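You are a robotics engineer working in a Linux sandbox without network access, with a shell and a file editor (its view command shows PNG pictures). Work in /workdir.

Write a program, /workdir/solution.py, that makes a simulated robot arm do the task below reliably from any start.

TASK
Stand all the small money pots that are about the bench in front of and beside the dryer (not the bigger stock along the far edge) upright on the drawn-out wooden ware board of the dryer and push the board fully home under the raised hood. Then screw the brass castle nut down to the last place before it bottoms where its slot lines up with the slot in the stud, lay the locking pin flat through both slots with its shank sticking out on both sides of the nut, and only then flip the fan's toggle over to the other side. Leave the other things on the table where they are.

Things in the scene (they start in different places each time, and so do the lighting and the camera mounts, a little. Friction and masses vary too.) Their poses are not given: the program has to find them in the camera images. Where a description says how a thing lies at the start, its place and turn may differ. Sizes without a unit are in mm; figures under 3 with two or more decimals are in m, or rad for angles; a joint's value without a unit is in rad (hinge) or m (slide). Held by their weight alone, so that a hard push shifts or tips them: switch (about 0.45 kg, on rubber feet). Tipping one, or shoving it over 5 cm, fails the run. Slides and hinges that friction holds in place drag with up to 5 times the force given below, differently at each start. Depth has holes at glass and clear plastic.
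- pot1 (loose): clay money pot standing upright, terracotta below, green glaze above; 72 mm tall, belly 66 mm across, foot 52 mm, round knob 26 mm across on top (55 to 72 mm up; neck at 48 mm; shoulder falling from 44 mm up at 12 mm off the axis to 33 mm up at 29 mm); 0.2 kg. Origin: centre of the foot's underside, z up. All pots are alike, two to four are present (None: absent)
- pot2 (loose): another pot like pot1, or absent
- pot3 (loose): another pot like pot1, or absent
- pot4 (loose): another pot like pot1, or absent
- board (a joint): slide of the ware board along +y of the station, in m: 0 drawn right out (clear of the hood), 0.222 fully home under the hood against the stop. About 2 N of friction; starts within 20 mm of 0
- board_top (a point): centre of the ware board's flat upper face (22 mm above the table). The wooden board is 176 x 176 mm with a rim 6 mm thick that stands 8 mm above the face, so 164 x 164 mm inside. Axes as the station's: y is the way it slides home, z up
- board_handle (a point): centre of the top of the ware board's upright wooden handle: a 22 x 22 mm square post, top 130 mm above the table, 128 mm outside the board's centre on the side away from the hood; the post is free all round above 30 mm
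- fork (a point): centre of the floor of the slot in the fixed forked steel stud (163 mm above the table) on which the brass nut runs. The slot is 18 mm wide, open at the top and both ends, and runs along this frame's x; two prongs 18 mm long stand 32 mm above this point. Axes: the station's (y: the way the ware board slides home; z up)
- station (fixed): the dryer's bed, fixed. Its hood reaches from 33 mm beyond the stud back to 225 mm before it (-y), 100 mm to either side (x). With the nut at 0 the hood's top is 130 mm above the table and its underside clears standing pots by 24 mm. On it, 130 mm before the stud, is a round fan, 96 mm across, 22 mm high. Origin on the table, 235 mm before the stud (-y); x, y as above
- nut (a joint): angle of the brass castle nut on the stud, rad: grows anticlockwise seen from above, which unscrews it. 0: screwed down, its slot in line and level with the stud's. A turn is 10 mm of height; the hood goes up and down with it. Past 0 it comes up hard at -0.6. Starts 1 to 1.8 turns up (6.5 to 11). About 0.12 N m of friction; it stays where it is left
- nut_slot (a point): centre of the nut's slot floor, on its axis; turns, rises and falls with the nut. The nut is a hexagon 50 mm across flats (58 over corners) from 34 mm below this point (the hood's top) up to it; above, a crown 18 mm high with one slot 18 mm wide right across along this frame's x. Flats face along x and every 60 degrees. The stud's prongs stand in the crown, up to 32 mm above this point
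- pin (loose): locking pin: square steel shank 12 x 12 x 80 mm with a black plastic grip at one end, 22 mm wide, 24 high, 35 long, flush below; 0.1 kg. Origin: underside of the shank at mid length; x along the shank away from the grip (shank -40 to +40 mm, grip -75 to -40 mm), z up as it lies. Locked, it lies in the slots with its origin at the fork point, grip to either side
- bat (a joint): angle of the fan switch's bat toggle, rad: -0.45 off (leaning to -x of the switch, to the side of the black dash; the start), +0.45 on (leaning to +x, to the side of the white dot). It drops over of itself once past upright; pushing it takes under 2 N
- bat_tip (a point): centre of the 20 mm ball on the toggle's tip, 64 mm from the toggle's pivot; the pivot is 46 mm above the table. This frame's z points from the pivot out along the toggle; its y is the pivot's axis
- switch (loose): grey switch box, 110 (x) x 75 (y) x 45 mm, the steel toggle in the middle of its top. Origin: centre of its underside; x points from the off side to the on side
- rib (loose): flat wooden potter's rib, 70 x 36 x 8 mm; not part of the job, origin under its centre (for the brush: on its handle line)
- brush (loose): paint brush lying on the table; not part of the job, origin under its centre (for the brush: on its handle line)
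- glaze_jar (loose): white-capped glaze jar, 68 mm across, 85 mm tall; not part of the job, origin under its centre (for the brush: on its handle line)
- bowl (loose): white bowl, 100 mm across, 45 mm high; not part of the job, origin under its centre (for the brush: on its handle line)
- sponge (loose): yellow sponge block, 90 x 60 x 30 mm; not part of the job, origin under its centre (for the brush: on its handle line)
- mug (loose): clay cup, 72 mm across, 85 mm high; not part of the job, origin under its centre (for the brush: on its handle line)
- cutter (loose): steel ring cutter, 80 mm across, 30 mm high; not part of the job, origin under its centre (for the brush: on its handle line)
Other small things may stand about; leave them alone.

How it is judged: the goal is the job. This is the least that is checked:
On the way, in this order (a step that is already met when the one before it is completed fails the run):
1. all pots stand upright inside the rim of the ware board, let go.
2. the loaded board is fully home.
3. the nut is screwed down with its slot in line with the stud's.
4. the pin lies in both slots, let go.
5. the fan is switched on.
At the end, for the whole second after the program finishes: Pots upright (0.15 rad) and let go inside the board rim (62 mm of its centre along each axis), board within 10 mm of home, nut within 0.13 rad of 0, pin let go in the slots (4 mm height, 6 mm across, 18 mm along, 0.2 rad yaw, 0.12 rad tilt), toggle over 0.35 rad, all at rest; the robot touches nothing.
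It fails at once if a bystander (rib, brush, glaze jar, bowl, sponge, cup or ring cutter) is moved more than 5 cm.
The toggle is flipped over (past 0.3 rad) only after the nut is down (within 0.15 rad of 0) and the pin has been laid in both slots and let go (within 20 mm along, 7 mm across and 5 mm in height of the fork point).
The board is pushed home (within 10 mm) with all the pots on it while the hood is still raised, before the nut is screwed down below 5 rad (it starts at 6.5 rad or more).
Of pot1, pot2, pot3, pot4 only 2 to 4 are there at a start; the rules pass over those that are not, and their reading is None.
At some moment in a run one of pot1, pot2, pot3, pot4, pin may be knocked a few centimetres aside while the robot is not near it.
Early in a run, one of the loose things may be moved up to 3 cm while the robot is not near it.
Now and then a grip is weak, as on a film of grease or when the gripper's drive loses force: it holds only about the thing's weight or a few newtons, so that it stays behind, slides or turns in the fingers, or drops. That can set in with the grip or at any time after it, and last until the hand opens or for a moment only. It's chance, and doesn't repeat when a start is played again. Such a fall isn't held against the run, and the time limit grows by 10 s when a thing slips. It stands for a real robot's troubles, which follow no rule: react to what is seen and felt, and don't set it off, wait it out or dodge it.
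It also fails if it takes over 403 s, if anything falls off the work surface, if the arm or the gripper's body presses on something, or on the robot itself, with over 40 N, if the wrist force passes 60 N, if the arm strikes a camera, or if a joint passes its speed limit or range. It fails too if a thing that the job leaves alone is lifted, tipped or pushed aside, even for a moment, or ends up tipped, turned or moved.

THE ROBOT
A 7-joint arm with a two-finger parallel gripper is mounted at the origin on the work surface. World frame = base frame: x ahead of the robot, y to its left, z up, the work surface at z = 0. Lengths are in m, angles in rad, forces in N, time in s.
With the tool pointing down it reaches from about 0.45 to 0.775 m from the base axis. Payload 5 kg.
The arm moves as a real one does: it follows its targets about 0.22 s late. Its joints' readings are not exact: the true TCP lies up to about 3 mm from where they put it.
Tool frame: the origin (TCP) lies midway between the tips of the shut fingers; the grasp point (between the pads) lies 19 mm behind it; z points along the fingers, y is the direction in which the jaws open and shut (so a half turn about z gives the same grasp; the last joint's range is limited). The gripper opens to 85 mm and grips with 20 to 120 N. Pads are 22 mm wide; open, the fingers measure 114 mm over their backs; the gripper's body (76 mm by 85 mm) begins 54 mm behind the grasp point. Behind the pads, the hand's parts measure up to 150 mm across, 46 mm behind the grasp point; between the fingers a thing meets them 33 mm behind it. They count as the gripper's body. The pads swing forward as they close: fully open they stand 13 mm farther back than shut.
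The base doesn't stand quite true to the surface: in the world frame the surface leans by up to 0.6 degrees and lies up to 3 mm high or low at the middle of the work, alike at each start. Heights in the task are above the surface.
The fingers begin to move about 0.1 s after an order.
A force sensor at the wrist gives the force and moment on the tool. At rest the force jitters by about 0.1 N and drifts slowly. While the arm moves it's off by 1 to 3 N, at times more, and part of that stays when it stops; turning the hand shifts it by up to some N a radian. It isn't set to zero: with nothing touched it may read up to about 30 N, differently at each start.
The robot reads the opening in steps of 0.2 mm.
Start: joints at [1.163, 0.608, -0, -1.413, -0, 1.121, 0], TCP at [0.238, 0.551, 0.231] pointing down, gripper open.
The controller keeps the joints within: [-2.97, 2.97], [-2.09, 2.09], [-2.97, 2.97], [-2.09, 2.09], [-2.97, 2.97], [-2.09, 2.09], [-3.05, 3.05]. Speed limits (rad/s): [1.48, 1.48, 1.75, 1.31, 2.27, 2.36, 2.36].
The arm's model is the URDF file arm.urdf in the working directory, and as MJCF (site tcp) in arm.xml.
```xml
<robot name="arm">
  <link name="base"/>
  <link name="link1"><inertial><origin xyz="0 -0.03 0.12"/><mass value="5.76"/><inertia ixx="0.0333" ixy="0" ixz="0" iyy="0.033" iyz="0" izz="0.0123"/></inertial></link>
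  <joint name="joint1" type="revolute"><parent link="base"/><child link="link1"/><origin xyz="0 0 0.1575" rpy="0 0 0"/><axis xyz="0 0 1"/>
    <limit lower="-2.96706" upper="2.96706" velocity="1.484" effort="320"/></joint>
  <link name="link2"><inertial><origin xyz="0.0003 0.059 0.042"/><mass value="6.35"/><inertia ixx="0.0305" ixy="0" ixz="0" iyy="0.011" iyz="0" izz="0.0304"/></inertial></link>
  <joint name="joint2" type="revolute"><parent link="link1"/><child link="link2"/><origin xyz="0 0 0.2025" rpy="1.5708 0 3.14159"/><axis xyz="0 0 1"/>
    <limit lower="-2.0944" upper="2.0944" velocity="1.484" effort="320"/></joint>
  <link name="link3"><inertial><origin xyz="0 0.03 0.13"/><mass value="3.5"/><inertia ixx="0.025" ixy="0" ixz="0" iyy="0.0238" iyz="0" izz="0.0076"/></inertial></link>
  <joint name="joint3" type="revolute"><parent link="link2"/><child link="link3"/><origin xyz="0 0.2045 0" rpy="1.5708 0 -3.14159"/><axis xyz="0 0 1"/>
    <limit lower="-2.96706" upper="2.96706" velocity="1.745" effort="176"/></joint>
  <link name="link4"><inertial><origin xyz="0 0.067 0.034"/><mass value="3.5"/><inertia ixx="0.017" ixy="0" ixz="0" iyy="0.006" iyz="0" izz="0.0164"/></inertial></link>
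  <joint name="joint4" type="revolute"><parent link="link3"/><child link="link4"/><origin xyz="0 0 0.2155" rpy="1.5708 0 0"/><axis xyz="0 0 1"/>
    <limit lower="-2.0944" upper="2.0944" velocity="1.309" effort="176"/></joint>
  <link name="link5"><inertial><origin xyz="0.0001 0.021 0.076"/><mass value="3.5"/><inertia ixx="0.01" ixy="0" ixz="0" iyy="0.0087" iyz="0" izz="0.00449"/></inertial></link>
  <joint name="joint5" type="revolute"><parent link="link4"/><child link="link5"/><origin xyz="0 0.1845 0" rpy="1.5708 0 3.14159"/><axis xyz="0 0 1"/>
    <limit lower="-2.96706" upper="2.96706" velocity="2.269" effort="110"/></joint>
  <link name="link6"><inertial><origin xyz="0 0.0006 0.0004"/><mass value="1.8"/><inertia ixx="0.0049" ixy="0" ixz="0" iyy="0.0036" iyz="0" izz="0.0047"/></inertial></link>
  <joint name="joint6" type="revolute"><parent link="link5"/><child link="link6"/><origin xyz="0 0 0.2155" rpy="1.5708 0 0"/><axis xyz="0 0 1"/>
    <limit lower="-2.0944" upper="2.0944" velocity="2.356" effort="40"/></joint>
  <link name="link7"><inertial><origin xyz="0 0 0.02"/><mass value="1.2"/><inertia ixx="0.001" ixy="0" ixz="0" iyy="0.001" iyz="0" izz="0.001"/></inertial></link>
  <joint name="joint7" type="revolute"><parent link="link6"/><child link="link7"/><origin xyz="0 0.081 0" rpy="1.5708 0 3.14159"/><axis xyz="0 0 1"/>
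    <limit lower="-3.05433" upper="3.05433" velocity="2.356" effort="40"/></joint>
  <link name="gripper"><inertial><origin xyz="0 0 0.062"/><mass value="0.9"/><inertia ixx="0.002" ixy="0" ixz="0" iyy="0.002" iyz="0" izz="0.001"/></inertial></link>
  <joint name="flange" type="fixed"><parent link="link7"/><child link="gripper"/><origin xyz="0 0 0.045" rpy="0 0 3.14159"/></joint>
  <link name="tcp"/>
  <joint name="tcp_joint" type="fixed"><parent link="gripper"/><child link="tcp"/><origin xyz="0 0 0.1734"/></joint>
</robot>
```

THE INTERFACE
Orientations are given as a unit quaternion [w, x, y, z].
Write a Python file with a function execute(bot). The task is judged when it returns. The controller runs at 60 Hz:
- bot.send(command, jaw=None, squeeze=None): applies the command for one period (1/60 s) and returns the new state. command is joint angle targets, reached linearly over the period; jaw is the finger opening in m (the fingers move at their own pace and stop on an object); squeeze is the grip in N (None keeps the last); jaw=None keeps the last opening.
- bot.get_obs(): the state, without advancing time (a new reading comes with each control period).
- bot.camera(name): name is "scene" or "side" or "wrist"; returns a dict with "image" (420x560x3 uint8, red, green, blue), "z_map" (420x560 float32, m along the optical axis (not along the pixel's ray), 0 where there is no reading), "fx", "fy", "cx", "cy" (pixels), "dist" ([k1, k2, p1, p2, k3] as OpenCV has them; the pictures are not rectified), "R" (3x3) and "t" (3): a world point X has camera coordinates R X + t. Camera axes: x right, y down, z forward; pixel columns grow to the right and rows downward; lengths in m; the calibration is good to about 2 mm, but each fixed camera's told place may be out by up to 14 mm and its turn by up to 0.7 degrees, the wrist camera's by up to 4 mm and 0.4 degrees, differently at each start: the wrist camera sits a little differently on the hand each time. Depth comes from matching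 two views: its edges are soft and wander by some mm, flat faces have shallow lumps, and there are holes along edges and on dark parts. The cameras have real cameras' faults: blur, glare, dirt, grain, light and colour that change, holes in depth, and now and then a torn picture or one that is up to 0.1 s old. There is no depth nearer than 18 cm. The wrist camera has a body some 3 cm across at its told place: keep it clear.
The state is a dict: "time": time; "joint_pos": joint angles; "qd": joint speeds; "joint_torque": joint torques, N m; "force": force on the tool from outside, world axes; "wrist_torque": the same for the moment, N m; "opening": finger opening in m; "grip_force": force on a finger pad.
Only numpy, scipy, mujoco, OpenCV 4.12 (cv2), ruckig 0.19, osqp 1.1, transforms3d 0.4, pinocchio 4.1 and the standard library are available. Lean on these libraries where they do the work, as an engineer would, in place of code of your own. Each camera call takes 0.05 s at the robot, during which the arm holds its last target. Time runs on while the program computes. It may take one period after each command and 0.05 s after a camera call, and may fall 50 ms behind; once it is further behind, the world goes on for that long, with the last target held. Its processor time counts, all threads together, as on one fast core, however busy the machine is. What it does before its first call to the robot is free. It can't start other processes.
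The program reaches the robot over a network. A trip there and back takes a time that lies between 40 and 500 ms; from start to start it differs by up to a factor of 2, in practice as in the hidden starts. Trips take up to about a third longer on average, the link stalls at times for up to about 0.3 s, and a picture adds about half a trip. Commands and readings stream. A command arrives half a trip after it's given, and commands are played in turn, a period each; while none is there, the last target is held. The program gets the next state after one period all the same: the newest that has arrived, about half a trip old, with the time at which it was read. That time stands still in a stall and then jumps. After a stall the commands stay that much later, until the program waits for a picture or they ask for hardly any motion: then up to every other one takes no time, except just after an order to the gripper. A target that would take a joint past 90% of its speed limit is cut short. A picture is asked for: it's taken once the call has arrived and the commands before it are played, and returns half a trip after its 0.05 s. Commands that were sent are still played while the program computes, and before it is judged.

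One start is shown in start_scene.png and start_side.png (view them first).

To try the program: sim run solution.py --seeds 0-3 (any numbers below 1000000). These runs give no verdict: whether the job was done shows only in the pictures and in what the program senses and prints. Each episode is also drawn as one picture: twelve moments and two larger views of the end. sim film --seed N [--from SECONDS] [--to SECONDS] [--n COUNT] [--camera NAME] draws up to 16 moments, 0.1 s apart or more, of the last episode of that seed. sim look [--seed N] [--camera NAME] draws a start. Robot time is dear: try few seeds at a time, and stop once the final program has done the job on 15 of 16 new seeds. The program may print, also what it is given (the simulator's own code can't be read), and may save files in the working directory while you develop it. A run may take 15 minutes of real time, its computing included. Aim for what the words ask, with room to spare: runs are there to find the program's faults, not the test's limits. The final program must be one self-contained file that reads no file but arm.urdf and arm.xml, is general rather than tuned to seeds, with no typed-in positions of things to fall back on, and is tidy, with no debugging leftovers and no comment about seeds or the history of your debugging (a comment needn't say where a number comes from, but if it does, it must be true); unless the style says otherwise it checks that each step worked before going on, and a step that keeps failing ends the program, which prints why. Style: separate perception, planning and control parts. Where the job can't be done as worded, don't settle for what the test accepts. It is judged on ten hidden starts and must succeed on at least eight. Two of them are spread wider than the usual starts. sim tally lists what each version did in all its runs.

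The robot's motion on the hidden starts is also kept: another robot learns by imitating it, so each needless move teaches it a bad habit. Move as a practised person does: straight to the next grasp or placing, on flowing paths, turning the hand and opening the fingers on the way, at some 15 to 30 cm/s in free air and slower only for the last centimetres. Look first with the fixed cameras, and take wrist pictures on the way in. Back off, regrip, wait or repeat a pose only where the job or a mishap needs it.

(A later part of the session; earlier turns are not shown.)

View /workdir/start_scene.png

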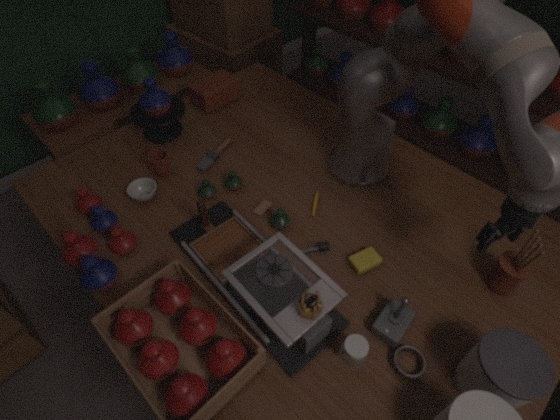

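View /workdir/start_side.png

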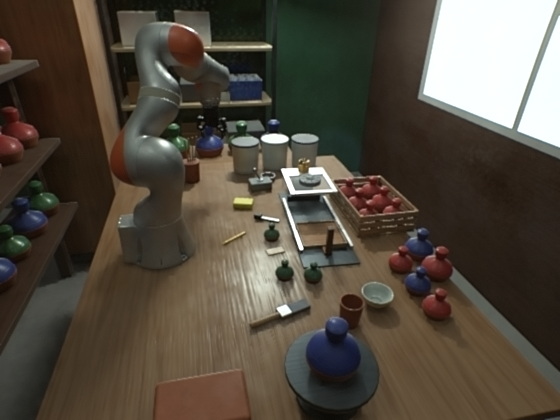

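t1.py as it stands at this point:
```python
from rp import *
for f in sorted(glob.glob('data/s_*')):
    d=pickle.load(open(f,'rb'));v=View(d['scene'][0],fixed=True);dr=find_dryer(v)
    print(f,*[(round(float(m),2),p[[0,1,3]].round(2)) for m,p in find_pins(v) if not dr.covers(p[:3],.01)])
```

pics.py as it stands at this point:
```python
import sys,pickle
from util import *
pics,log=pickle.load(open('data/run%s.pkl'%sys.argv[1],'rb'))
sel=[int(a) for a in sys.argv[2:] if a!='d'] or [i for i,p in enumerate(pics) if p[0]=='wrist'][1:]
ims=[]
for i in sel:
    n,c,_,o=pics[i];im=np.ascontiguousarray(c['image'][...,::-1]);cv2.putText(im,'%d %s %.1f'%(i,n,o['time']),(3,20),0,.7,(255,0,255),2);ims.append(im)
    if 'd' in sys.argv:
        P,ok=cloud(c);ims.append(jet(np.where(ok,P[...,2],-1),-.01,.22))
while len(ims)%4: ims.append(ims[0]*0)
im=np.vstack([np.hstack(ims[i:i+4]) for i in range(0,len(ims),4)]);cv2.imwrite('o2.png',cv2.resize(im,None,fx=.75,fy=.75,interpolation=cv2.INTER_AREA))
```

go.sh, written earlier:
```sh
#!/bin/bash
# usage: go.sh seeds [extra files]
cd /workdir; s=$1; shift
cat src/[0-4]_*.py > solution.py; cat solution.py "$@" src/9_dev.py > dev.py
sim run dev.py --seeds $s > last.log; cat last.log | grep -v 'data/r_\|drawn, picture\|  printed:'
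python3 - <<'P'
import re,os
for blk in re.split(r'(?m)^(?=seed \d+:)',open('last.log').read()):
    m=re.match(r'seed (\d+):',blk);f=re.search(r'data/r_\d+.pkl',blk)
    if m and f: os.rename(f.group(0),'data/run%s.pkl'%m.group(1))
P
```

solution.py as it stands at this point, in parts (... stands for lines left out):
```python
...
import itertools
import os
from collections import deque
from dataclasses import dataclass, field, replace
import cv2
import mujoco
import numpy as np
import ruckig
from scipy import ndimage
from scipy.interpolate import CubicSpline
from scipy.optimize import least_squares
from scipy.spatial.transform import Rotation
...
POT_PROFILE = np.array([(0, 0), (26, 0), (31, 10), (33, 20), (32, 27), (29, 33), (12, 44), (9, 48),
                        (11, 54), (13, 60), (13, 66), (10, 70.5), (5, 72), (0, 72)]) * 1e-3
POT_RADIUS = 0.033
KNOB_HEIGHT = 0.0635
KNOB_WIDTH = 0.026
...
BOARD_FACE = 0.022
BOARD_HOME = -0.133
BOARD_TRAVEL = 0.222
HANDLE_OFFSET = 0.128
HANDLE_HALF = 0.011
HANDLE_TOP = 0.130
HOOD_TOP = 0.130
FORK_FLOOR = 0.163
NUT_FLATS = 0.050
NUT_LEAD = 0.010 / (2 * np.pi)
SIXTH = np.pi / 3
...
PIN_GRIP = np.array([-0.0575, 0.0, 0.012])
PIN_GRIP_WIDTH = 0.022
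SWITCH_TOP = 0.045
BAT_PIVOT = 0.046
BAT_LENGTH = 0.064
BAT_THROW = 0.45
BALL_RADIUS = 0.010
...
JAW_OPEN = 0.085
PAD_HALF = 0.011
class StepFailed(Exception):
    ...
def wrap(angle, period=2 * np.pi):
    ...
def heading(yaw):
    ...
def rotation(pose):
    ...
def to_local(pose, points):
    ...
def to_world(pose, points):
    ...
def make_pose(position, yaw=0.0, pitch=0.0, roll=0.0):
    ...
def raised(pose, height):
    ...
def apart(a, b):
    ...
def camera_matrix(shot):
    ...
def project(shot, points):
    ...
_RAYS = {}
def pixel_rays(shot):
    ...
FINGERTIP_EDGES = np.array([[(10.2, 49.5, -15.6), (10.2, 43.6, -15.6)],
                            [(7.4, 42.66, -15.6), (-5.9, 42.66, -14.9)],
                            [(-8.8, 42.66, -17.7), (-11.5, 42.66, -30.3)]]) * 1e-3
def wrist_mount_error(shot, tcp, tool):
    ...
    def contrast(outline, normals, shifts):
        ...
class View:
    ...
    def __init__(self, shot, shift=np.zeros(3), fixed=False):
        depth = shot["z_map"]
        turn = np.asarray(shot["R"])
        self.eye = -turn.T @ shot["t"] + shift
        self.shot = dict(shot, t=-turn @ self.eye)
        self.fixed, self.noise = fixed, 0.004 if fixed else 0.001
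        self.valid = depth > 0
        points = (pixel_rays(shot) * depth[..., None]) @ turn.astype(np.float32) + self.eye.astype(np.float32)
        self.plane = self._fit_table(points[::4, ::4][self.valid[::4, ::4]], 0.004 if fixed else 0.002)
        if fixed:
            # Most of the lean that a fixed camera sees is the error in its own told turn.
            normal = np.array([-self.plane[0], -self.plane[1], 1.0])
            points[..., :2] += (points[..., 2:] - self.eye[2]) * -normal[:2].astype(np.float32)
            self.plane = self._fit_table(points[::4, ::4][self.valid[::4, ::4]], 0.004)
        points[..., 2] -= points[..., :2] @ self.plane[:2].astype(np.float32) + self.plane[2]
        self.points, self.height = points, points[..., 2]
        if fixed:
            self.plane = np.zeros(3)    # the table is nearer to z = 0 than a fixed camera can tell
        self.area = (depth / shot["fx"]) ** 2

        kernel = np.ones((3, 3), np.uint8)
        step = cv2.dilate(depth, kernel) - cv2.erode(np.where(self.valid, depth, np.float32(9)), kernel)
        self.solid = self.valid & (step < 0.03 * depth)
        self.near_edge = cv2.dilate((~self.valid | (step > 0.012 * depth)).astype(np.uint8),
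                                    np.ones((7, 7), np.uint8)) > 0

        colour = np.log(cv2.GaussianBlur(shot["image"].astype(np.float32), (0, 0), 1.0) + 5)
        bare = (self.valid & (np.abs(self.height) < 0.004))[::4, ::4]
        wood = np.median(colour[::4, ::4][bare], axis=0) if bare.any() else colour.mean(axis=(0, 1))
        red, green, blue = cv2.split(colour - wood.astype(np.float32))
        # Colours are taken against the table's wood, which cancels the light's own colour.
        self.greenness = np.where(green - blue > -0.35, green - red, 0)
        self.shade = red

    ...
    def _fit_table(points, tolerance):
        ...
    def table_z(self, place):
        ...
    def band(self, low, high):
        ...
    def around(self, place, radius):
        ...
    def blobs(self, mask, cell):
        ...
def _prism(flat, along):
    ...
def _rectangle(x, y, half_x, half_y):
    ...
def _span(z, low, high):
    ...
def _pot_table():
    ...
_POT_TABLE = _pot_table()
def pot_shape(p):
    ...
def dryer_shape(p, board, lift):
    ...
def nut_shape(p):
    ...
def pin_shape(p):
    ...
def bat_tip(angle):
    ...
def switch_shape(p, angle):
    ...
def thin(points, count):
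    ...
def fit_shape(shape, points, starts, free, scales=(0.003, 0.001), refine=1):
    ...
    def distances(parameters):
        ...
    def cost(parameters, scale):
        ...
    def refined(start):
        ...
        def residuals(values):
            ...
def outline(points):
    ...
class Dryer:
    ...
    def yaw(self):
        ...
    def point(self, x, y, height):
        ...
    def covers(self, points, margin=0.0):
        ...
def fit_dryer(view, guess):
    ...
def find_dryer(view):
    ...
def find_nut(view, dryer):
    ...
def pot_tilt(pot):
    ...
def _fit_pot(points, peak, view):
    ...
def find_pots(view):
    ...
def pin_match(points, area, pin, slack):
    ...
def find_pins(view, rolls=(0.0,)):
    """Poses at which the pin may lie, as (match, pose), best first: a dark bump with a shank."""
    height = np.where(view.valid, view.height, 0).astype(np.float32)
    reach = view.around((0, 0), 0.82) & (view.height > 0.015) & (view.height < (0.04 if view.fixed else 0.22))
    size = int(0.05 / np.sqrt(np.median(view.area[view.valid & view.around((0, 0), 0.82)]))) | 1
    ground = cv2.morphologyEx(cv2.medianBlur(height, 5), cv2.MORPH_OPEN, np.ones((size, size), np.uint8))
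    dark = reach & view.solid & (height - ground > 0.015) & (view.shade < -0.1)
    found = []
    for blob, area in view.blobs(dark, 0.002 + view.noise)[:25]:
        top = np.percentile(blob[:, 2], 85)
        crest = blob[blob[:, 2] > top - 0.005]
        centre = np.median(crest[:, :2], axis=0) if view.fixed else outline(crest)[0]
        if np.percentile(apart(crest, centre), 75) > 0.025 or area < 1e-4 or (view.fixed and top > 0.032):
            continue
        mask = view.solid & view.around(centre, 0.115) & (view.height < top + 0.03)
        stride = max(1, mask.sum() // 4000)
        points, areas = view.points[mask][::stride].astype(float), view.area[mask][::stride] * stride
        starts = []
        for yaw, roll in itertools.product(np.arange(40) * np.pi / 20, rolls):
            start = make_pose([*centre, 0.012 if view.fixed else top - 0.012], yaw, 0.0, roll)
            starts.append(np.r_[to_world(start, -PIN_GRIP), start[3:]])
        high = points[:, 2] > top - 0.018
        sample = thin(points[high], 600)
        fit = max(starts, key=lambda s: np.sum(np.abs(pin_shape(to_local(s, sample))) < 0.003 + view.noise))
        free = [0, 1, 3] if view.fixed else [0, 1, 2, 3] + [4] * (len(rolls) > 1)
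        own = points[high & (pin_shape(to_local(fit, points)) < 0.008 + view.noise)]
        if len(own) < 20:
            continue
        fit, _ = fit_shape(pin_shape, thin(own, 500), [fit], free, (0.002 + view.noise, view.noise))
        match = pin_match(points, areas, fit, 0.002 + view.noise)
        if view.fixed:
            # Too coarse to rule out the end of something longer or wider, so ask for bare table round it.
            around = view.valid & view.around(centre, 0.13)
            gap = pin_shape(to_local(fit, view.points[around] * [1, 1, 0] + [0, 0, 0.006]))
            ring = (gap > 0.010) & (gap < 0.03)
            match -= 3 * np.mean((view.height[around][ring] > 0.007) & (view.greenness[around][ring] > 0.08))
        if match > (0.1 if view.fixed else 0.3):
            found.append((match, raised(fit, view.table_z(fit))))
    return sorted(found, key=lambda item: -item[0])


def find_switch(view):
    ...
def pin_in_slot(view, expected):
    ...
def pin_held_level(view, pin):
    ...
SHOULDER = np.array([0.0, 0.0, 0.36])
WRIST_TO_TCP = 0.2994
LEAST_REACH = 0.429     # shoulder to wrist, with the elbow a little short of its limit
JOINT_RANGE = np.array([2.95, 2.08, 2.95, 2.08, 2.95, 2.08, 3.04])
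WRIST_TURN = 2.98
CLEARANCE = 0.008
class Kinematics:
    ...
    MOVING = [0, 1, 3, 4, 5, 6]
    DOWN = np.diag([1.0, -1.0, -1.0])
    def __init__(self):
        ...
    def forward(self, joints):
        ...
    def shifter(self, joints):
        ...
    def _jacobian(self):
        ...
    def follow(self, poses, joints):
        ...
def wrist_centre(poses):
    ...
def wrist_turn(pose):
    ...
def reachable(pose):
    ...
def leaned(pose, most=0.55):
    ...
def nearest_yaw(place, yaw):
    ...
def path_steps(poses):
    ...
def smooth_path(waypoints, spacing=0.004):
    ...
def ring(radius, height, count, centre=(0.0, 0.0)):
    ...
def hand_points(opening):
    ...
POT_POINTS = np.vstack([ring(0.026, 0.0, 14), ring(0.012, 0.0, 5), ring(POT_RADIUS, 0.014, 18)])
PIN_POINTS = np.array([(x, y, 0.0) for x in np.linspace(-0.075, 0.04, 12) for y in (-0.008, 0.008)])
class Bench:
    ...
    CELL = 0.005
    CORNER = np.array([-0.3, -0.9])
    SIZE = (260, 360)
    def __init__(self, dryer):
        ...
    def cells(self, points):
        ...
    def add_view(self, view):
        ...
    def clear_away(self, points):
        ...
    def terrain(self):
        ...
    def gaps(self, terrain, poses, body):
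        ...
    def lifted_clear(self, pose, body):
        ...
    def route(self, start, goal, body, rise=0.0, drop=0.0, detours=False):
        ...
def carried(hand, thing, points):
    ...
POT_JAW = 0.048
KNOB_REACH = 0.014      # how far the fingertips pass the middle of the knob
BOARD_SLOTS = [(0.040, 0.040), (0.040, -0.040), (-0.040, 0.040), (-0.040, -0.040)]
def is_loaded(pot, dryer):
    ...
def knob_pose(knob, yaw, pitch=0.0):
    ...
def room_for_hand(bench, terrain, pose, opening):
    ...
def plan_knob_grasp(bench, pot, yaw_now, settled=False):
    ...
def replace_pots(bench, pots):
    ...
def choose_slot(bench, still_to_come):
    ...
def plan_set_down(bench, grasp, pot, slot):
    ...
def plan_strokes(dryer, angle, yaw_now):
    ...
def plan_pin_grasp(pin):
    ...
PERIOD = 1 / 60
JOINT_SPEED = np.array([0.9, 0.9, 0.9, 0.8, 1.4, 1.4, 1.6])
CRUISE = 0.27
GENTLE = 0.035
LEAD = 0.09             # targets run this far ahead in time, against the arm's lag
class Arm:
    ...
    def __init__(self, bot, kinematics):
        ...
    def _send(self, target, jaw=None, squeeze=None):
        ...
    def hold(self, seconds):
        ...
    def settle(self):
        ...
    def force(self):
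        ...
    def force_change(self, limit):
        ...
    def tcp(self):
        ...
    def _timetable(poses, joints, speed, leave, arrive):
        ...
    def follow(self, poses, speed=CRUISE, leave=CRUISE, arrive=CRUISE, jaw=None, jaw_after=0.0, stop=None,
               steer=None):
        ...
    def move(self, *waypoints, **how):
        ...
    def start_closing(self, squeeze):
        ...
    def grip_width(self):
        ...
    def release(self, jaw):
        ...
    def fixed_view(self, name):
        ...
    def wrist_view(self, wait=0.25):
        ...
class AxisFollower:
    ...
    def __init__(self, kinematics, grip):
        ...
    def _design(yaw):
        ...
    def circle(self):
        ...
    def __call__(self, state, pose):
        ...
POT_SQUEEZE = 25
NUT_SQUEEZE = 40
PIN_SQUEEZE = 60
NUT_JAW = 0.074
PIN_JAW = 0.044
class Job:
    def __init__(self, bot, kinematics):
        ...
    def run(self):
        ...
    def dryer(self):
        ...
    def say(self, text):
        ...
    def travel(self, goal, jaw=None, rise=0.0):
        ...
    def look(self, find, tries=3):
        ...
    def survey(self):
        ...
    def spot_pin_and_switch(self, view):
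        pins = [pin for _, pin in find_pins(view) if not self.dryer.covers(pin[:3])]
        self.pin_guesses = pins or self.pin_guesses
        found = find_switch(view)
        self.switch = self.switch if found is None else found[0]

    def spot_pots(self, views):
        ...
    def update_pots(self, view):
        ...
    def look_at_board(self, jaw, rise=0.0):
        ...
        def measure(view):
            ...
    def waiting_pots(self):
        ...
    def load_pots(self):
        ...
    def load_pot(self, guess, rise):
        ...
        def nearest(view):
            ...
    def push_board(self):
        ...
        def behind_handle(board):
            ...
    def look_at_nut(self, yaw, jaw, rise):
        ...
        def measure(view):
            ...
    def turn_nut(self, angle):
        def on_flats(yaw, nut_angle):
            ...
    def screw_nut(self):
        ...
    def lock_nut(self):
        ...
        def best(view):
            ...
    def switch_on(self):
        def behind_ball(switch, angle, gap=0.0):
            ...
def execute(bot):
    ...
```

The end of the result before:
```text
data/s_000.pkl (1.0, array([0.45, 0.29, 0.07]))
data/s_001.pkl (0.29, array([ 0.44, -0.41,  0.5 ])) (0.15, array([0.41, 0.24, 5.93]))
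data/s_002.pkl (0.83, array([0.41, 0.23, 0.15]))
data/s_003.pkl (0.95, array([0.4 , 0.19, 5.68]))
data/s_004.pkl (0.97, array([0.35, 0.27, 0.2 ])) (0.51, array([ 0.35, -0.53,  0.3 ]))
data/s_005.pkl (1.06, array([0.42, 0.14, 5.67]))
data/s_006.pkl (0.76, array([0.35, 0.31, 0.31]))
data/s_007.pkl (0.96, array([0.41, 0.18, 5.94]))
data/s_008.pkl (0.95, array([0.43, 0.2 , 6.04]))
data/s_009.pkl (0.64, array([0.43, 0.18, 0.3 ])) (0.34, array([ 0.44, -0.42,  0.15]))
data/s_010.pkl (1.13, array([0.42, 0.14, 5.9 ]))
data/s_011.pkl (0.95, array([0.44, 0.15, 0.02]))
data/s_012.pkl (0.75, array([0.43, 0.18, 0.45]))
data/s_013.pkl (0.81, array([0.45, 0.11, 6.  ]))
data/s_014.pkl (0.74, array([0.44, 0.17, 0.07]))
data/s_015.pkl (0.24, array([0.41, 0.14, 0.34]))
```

```bash
cd /workdir; cat > ed.py <<'E'
def sub(f,a,b):
    f='/workdir/src/'+{0:'0_head',1:'1_perc',2:'2_plan',3:'3_ctrl',4:'4_job'}[f]+'.py'
    s=open(f).read(); assert s.count(a)==1,(f,s.count(a),a); open(f,'w').write(s.replace(a,b))
def span(f,a,b,new):
    f='/workdir/src/'+{0:'0_head',1:'1_perc',2:'2_plan',3:'3_ctrl',4:'4_job'}[f]+'.py'
    s=open(f).read(); i=s.index(a); j=s.index(b,i) if b else len(s); open(f,'w').write(s[:i]+new+s[j:])
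E
python3 - <<'E'
from ed import *
sub(1,"(view.greenness[around][ring] > 0.08))","view.grey[around][ring])")
sub(1,"        self.shade = red\n","        self.grey = (green - red > 0.08) & (blue > green)\n        self.shade = red\n")
sub(4,"""        pins = [pin for _, pin in find_pins(view) if not self.dryer.covers(pin[:3])]
""","""        # Of two poor matches, the one nearer to the stud is tried first.
        found = sorted(find_pins(view), key=lambda item: apart(item[1], self.dryer.pose) - item[0])
        pins = [pin for _, pin in found if not self.dryer.covers(pin[:3])]
""")
E
cat src/[0-4]_*.py > solution.py; python3 t1.py | cut -c1-150; time ./go.sh 1-4 | cut -c1-220
```

```text
data/s_000.pkl (1.0, array([0.45, 0.29, 0.07]))
data/s_001.pkl (0.71, array([0.41, 0.24, 5.93])) (0.39, array([ 0.44, -0.41,  0.5 ]))
data/s_002.pkl (0.83, array([0.41, 0.23, 0.15]))
data/s_003.pkl (0.96, array([0.4 , 0.19, 5.68]))
data/s_004.pkl (0.97, array([0.35, 0.27, 0.2 ])) (0.51, array([ 0.35, -0.53,  0.3 ]))
data/s_005.pkl (1.06, array([0.42, 0.14, 5.67]))
data/s_006.pkl (0.76, array([0.35, 0.31, 0.31]))
data/s_007.pkl (0.96, array([0.41, 0.18, 5.94]))
data/s_008.pkl (0.95, array([0.43, 0.2 , 6.04]))
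data/s_009.pkl (0.64, array([0.43, 0.18, 0.3 ])) (0.34, array([ 0.44, -0.42,  0.15]))
data/s_010.pkl (1.13, array([0.42, 0.14, 5.9 ]))
data/s_011.pkl (0.95, array([0.44, 0.15, 0.02]))
data/s_012.pkl (0.75, array([0.43, 0.18, 0.45]))
data/s_013.pkl (0.81, array([0.45, 0.11, 6.  ]))
data/s_014.pkl (0.74, array([0.44, 0.17, 0.07]))
data/s_015.pkl (0.24, array([0.41, 0.14, 0.34]))
seed 1: stopped at 63.96 s: the force at the wrist passed 60 N (63.96 s, 1.81 s of it while the program computed)
  peaks (forces smoothed over 0.04 s; joint_speed as a share of its limit): {'wrist_N': 73.84, 'joint_speed': 0.68}
       0.0 s  found the dryer and 4 pots
      11.6 s  pot set down True 0.024734
      18.5 s  pot set down True 0.024734
      25.5 s  pot set down True 0.024734
      32.6 s  pot set down True 0.024734
      34.2 s  4 pots stand on the board
      41.0 s  board -2.818015430695165e-05 -13.553248863774668 -24.671785546391995
      43.4 s  nut [0.6053 0.2582 0.1839] Dryer(pose=array([0.6055, 0.2577, 0.0032, 0.0967, 0.    , 0.    ]), board=np.float64(-0.133), lift=np.float64(0.01635992186935111), slope=array([-0.0065,  0.0029])) 10.18759455250
      45.5 s  stroke 2.4302829341476073 -5.0074957774162785 0.04897
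      49.4 s  circle [ 0.3685  0.7381 -0.2303  0.013 ] axis [0.6058 0.2587]
      53.7 s  stroke 2.6587749127143168 -5.178224115070829 0.04897
      57.7 s  circle [0.0058 0.0722 0.0031 0.0892] axis [0.6058 0.2588]
      60.4 s  nut [0.6047 0.2593 0.1675] Dryer(pose=array([0.6051, 0.2579, 0.0032, 0.0988, 0.    , 0.    ]), board=np.float64(-0.133), lift=np.float64(0.000251879265253147), slope=array([-0.0073,  0.0061])) 0.00630333173
      60.4 s  the nut is down with its slot in line
seed 2: ran (72.09 s, 1.86 s of it while the program computed)
  peaks (forces smoothed over 0.04 s; joint_speed as a share of its limit): {'wrist_N': 24.04, 'joint_speed': 0.68}
       0.0 s  found the dryer and 4 pots
      10.9 s  pot set down True 0.024734
      18.3 s  pot set down True 0.024734
      25.0 s  pot set down True 0.024734
      32.6 s  pot set down True 0.024734
      34.2 s  4 pots stand on the board
      41.0 s  board -3.524544303438892e-05 -11.432242308224255 -23.123356249612023
      43.4 s  nut [0.6041 0.1721 0.177 ] Dryer(pose=array([ 0.6035,  0.1716,  0.0014, -0.0758,  0.    ,  0.    ]), board=np.float64(-0.133), lift=np.float64(0.011313995310225183), slope=array([-0.0059,  0.0085])) 6.66747
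      45.6 s  stroke 2.926463393894693 -5.629125792619014 0.04897
      49.9 s  circle [0.6272 0.5589 0.3701 0.1204] axis [0.6044 0.1724]
      51.6 s  stroke -1.6554648475277238 -1.0399621688594118 0.049136
      53.0 s  circle [ 0.0387  0.0365  0.0172 -0.0321] axis [0.6045 0.1725]
      55.7 s  nut [0.604  0.1709 0.1662] Dryer(pose=array([ 0.6036,  0.1708,  0.0013, -0.0758,  0.    ,  0.    ]), board=np.float64(-0.133), lift=np.float64(0.000875480888724318), slope=array([-0.0062,  0.0021])) 0.02955
      55.7 s  the nut is down with its slot in line
      62.1 s  pin [0.4099 0.2444 0.0025 0.2097 0.     0.    ] 0.02075 True
      65.4 s  laid (array([ 0.6463, -1.3558, -0.4955]), array([-0.0023,  0.0008,  0.    ]))
      70.4 s  switch [0.5103 0.3662 0.0037 5.7527 0.     0.    ] -0.4254197976301041 (array([0.5128, 0.3644, 0.0037, 2.6579, 0.    , 0.    ]), np.float64(-0.41767699371045625))
seed 3: ran (73.39 s, 2.24 s of it while the program computed)
  peaks (forces smoothed over 0.04 s; joint_speed as a share of its limit): {'wrist_N': 40.76, 'joint_speed': 0.68}
       0.0 s  found the dryer and 4 pots
      11.6 s  pot set down True 0.024734
      19.0 s  pot set down True 0.024734
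      25.3 s  pot set down False 0.024734
      33.0 s  pot set down True 0.024734
      42.2 s  pot set down True 0.024734
      43.7 s  4 pots stand on the board
      50.6 s  board -0.0001379892291633243 -3.320790446940809 -14.496143870482316
      53.1 s  nut [0.6123 0.2951 0.1822] Dryer(pose=array([0.6123, 0.295 , 0.0049, 0.0213, 0.    , 0.    ]), board=np.float64(-0.133), lift=np.float64(0.01325672771974826), slope=array([-0.0069,  0.0014])) 8.274442558343
      55.4 s  stroke 2.536169344134377 -5.067100846114245 0.04897
      59.3 s  circle [ 0.626   1.0017 -0.1151  0.0677] axis [0.6129 0.2961]
      63.1 s  stroke 1.6578587028065224 -3.2085499923771863 0.04897
      65.9 s  circle [-0.0275  0.1028 -0.0684 -0.0285] axis [0.6129 0.2962]
      67.9 s  nut [0.612  0.2968 0.169 ] Dryer(pose=array([0.6129, 0.2955, 0.0048, 0.0212, 0.    , 0.    ]), board=np.float64(-0.133), lift=np.float64(0.00029449616862379125), slope=array([-0.0074,  0.0078])) 0.013127528
      67.9 s  the nut is down with its slot in line
    Traceback (most recent call last):
      File "/workdir/dev.py", line 1418, in execute
        try: _execute(r)
             ~~~~~~~~^^^
      File "/workdir/dev.py", line 1401, in execute
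        job.run()
        ~~~~~~~^^
      File "/workdir/dev.py", line 1132, in run
        self.lock_nut()
        ~~~~~~~~~~~~~^^
      File "/workdir/dev.py", line 1363, in lock_nut
        grasp = plan_pin_grasp(pin)
      File "/workdir/dev.py", line 926, in plan_pin_grasp
        grip = to_world(pin, PIN_GRIP)
      File "/workdir/dev.py", line 83, in to_world
        return np.asarray(points) @ rotation(pose).T + pose[:3]
                                    ~~~~~~~~^^^^^^
      File "/workdir/dev.py", line 75, in rotation
        return Rotation.from_euler("ZYX", np.asarray(pose)[..., 3:6]).as_matrix()
                                          ~~~~~~~~~~~~~~~~^^^^^^^^^^
    IndexError: too many indices for array: array is 0-dimensional, but 1 were indexed
    
seed 4: ran (70.69 s, 1.6 s of it while the program computed)
  peaks (forces smoothed over 0.04 s; joint_speed as a share of its limit): {'wrist_N': 26.62, 'joint_speed': 0.68}
       0.0 s  found the dryer and 3 pots
      11.6 s  pot set down True 0.024734
      18.0 s  pot set down True 0.024568
      25.0 s  pot set down True 0.024734
      26.5 s  3 pots stand on the board
      34.7 s  board -0.001045512918125031 -11.268607715526043 -22.305560176033662
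      37.9 s  nut [0.6567 0.2319 0.1824] Dryer(pose=array([ 0.6569,  0.2324,  0.0062, -0.0795,  0.    ,  0.    ]), board=np.float64(-0.133), lift=np.float64(0.012293826289677462), slope=array([-0.0065,  0.0033])) 8.21482
      40.1 s  stroke 2.375746118408477 -5.016009872303175 0.048804
      44.1 s  circle [ 0.447   0.4323 -0.0192  0.0358] axis [0.6573 0.2326]
      47.8 s  stroke 1.5485264508916927 -3.195811193786917 0.04897
      50.6 s  circle [-0.0078  0.0852 -0.0393 -0.0458] axis [0.6573 0.2327]
      52.5 s  nut [0.6564 0.2315 0.1694] Dryer(pose=array([ 0.6703,  0.2305,  0.006 , -0.1166,  0.    ,  0.    ]), board=np.float64(-0.133), lift=np.float64(-0.000583983708457744), slope=array([-0.0083,  0.0065])) 0.0368
      52.5 s  the nut is down with its slot in line
      60.2 s  pin [0.3448 0.2814 0.0058 0.2496 0.     0.    ] 0.020583999999999998 True
      63.6 s  laid (array([ 0.0821, -0.563 , -0.5906]), array([ 0.0128, -0.0039,  0.    ]))
      68.8 s  switch [0.5392 0.4421 0.0078 5.908  0.     0.    ] -0.46862391887678245 (array([0.5442, 0.4413, 0.0079, 2.7381, 0.    , 0.    ]), np.float64(-0.1096960228895992))
4 run

real	1m22.465s
user	0m0.035s
sys	0m0.022s
```

```bash
cd /workdir; ls data pics; sim film --seed 1 --from 61 --to 64 --n 8 --camera wrist; python3 pics.py 3; python3 plot.py 3 18 45
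```

View /workdir/o2.png

View /workdir/o.png

```text
data:
run0.pkl
run2.pkl
run3.pkl
run4.pkl
s_000.pkl
s_001.pkl
s_002.pkl
s_003.pkl
s_004.pkl
s_005.pkl
s_006.pkl
s_007.pkl
s_008.pkl
s_009.pkl
s_010.pkl
s_011.pkl
s_012.pkl
s_013.pkl
s_014.pkl
s_015.pkl
v0.pkl
v1.pkl

pics:
film_20_0.png
film_20_1.png
film_21_0.png
film_25_1.png
film_25_2.png
film_25_3.png
film_25_4.png
film_2_0.png
film_2_1.png
look_1.png
look_2.png
picture: /workdir/pics/part_0_1.png
```

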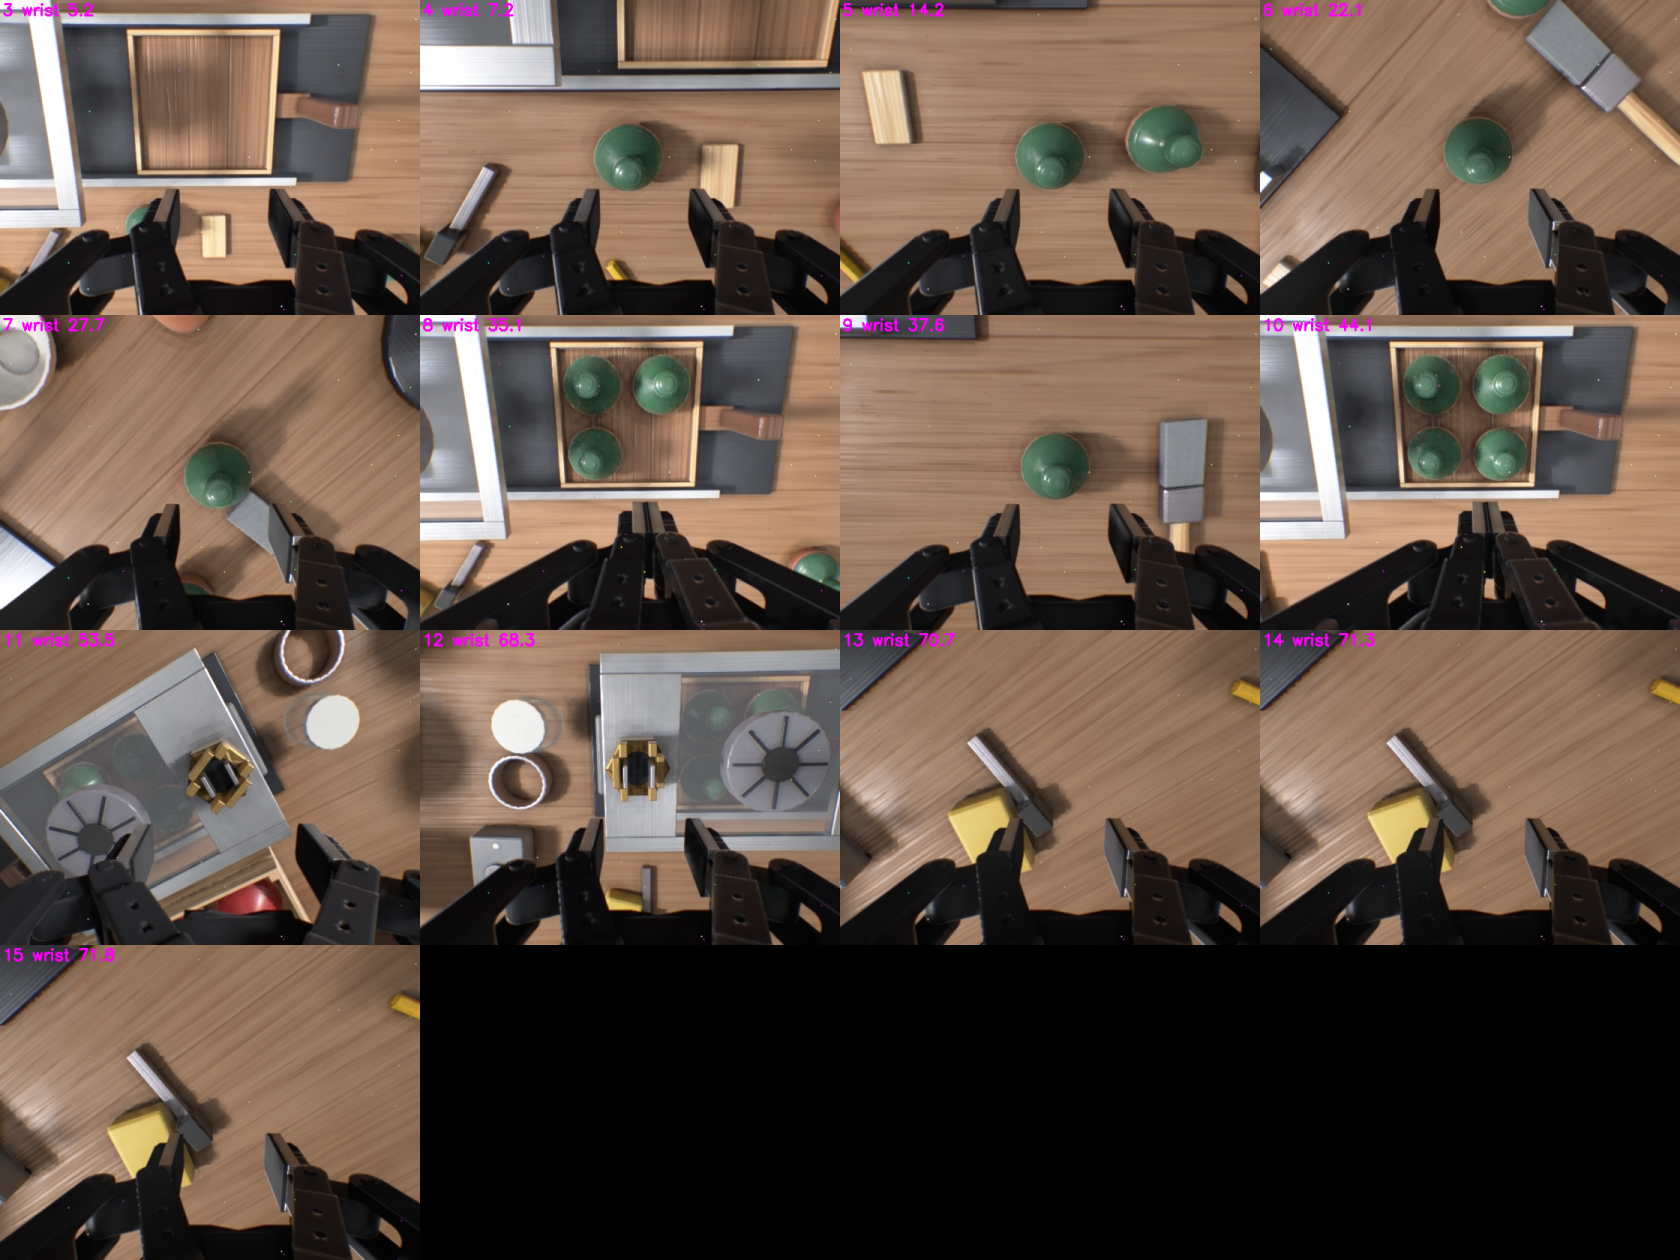

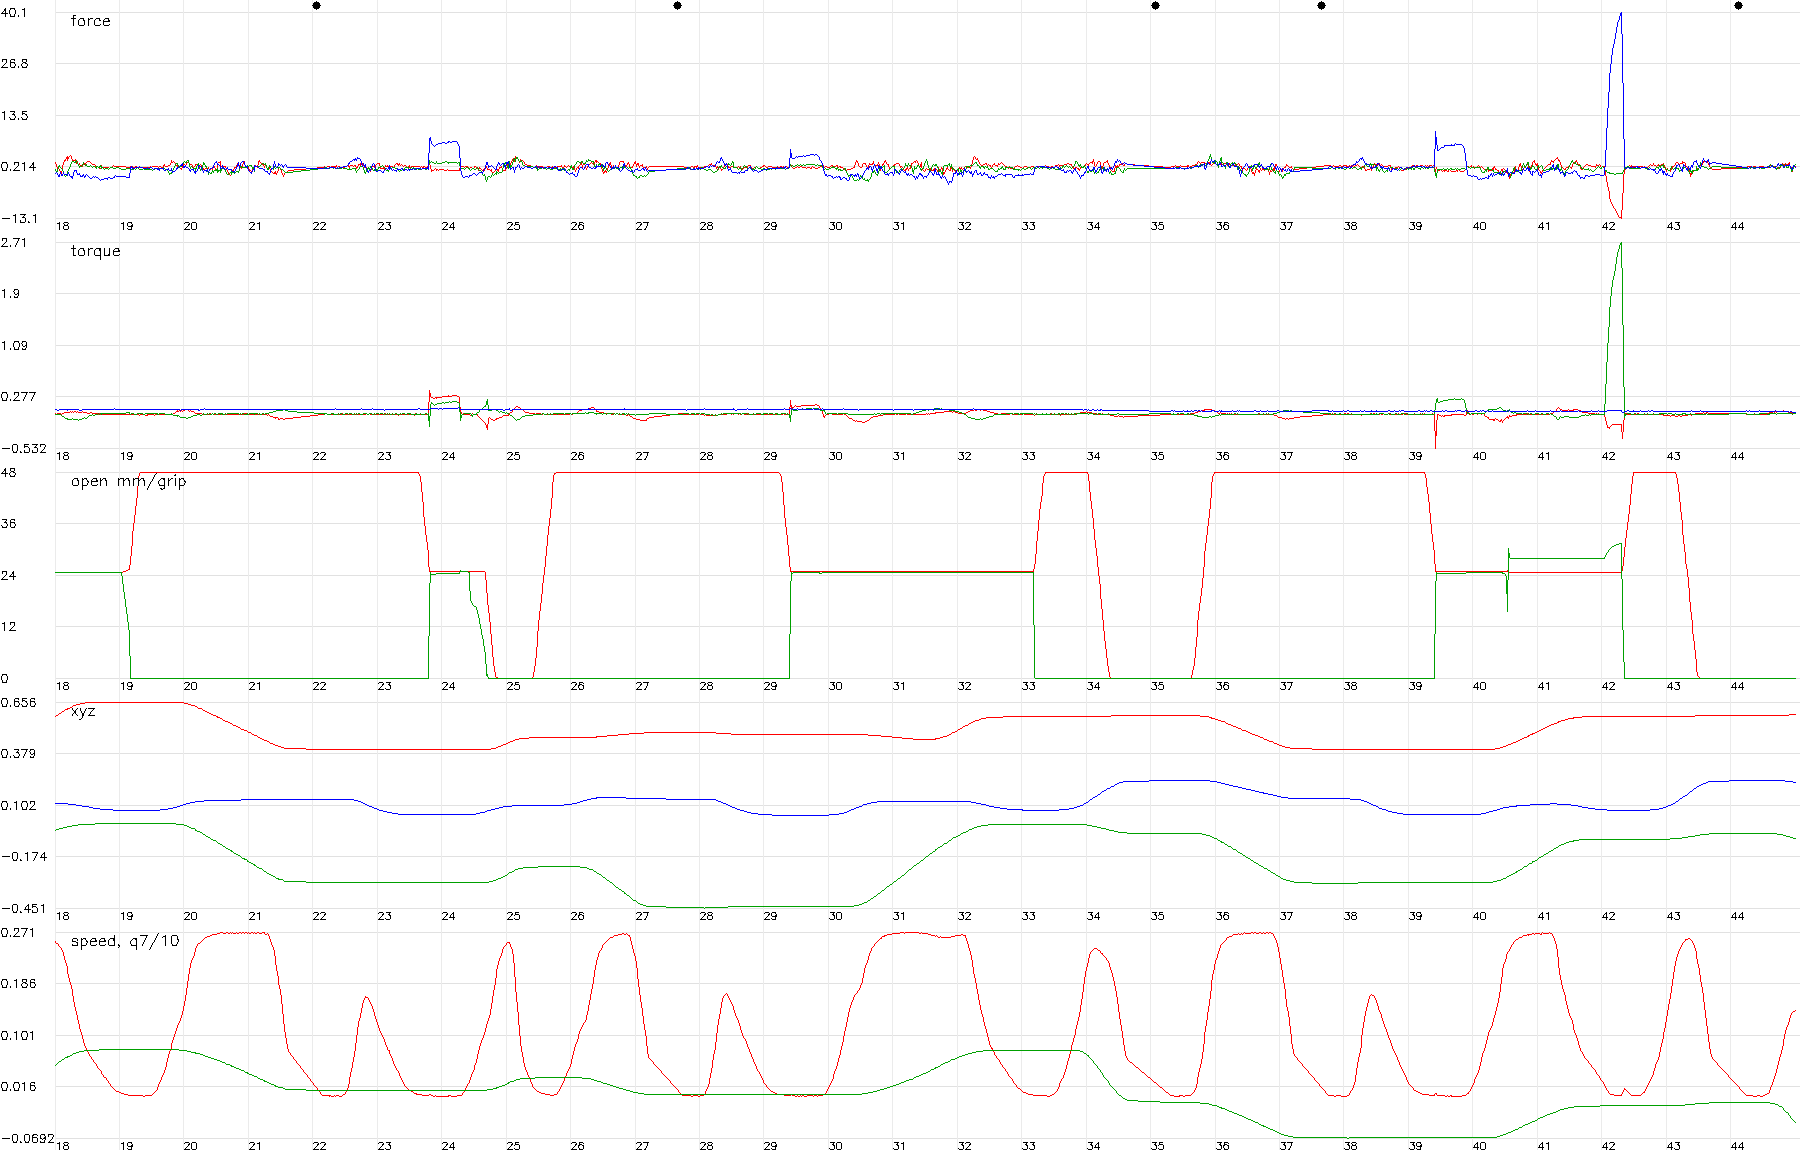

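View /workdir/pics/part_0_1.png

```bash
cd /workdir; python3 pics.py 4 d 3 11 15 16;  python3 - <<'E'
import pickle,numpy as np
pics,log=pickle.load(open('data/run3.pkl','rb'))
for l in log:
    o=l[2]
    if 24.3<o['time']<24.75 or 40.4<o['time']<40.65 or 18.95<o['time']<19.2: print(round(o['time'],3),round(o['opening']*1e3,2),round(o['grip_force'],2),end=' | ')
for s in(0,2,3,4):
    pics,log=pickle.load(open('data/run%d.pkl'%s,'rb'));g=np.array([l[2]['grip_force'] for l in log]);w=np.array([l[2]['opening'] for l in log])
    from scipy import ndimage
    lab,n=ndimage.label(g>10);print()
    for k in range(1,n+1):
        x=g[lab==k][8:-8]
        if len(x)>20: print(s,np.percentile(x,[0,50,100]).round(1),end=' ')
E
```

View /workdir/o2.png

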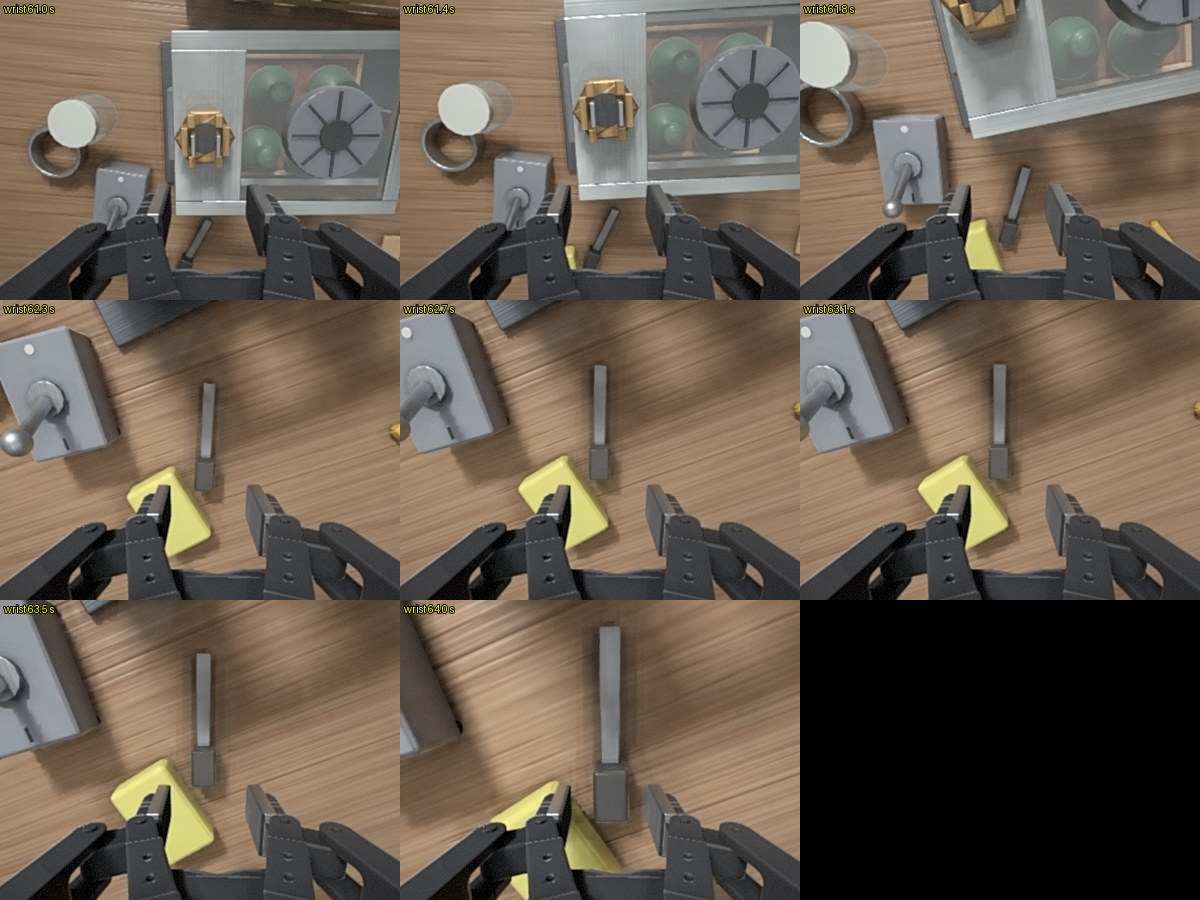

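```text
18.958 24.57 24.67 | 18.958 24.57 24.67 | 18.967 24.57 24.67 | 19.0 24.57 24.67 | 19.025 24.57 24.67 | 19.15 25.23 10.28 | 19.167 27.06 0.0 | 19.183 29.38 0.0 | 24.308 24.73 24.9 | 24.325 24.73 24.82 | 24.342 24.73 24.82 | 24.358 24.73 24.81 | 24.375 24.73 24.8 | 24.392 24.73 24.77 | 24.417 24.73 24.67 | 24.425 24.73 24.61 | 24.433 24.73 22.4 | 24.45 24.9 18.02 | 24.483 24.9 17.33 | 24.492 24.9 16.95 | 24.508 24.9 16.72 | 24.517 24.9 16.59 | 24.533 24.9 16.31 | 24.558 24.9 15.51 | 24.575 24.9 14.51 | 24.592 24.9 13.36 | 24.608 24.9 12.01 | 24.633 24.9 9.52 | 24.642 24.9 8.62 | 24.658 24.9 6.51 | 24.675 24.57 6.02 | 24.7 21.08 0.55 | 24.717 18.43 0.82 | 24.733 15.77 0.0 | 24.742 14.44 0.0 | 40.408 24.73 24.64 | 40.425 24.73 24.64 | 40.442 24.73 24.56 | 40.458 24.73 24.48 | 40.467 24.73 24.42 | 40.483 24.73 24.28 | 40.5 24.73 24.13 | 40.525 24.73 23.73 | 40.542 25.07 15.55 | 40.558 24.57 30.23 | 40.567 24.57 27.99 | 40.567 24.57 27.99 | 40.583 24.57 27.87 | 40.625 24.57 27.88 | 40.642 24.57 27.88 | 
0 [24.3 24.7 24.7] 0 [24.1 24.6 24.6] 0 [11.9 15.9 21.5] 0 [39.8 40.6 42.7] 0 [39.8 40.  42.4] 0 [58.4 58.6 59.3] 
2 [24.1 24.7 24.7] 2 [24.3 24.7 24.7] 2 [24.2 24.7 24.7] 2 [24.3 24.7 24.7] 2 [41.6 42.2 42.6] 2 [40.4 40.6 40.7] 2 [14.9 65.2 67.2] 
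3 [24.1 24.7 24.7] 3 [24.1 24.7 24.7] 3 [17.3 24.3 25. ] 3 [24.4 24.6 24.6] 3 [15.5 27.9 30.2] 3 [43.4 44.3 44.6] 3 [41.4 41.4 41.7] 
4 [24.1 24.7 24.7] 4 [24.4 24.7 24.7] 4 [24.8 24.8 25.2] 4 [42.3 42.9 43.1] 4 [41.4 41.6 41.9] 4 [58.1 58.6 58.6]
```

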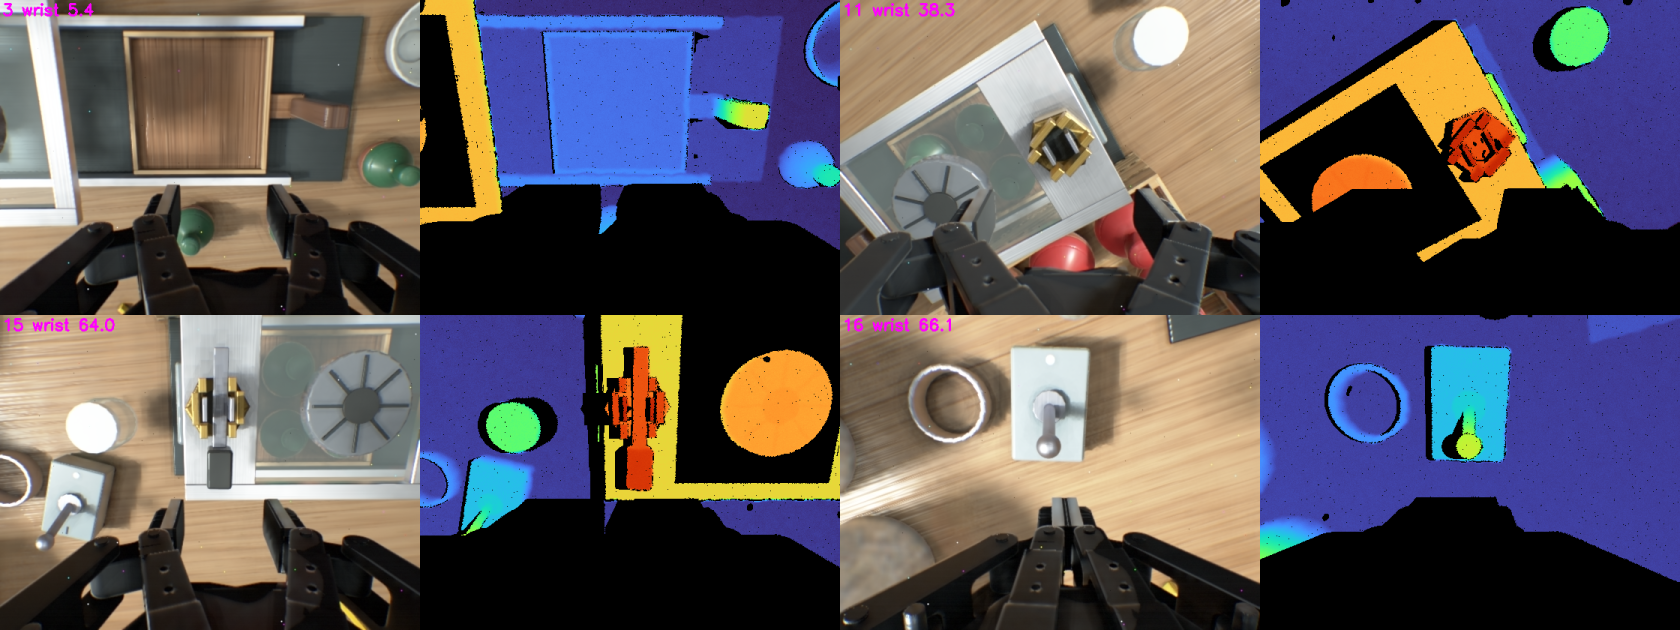

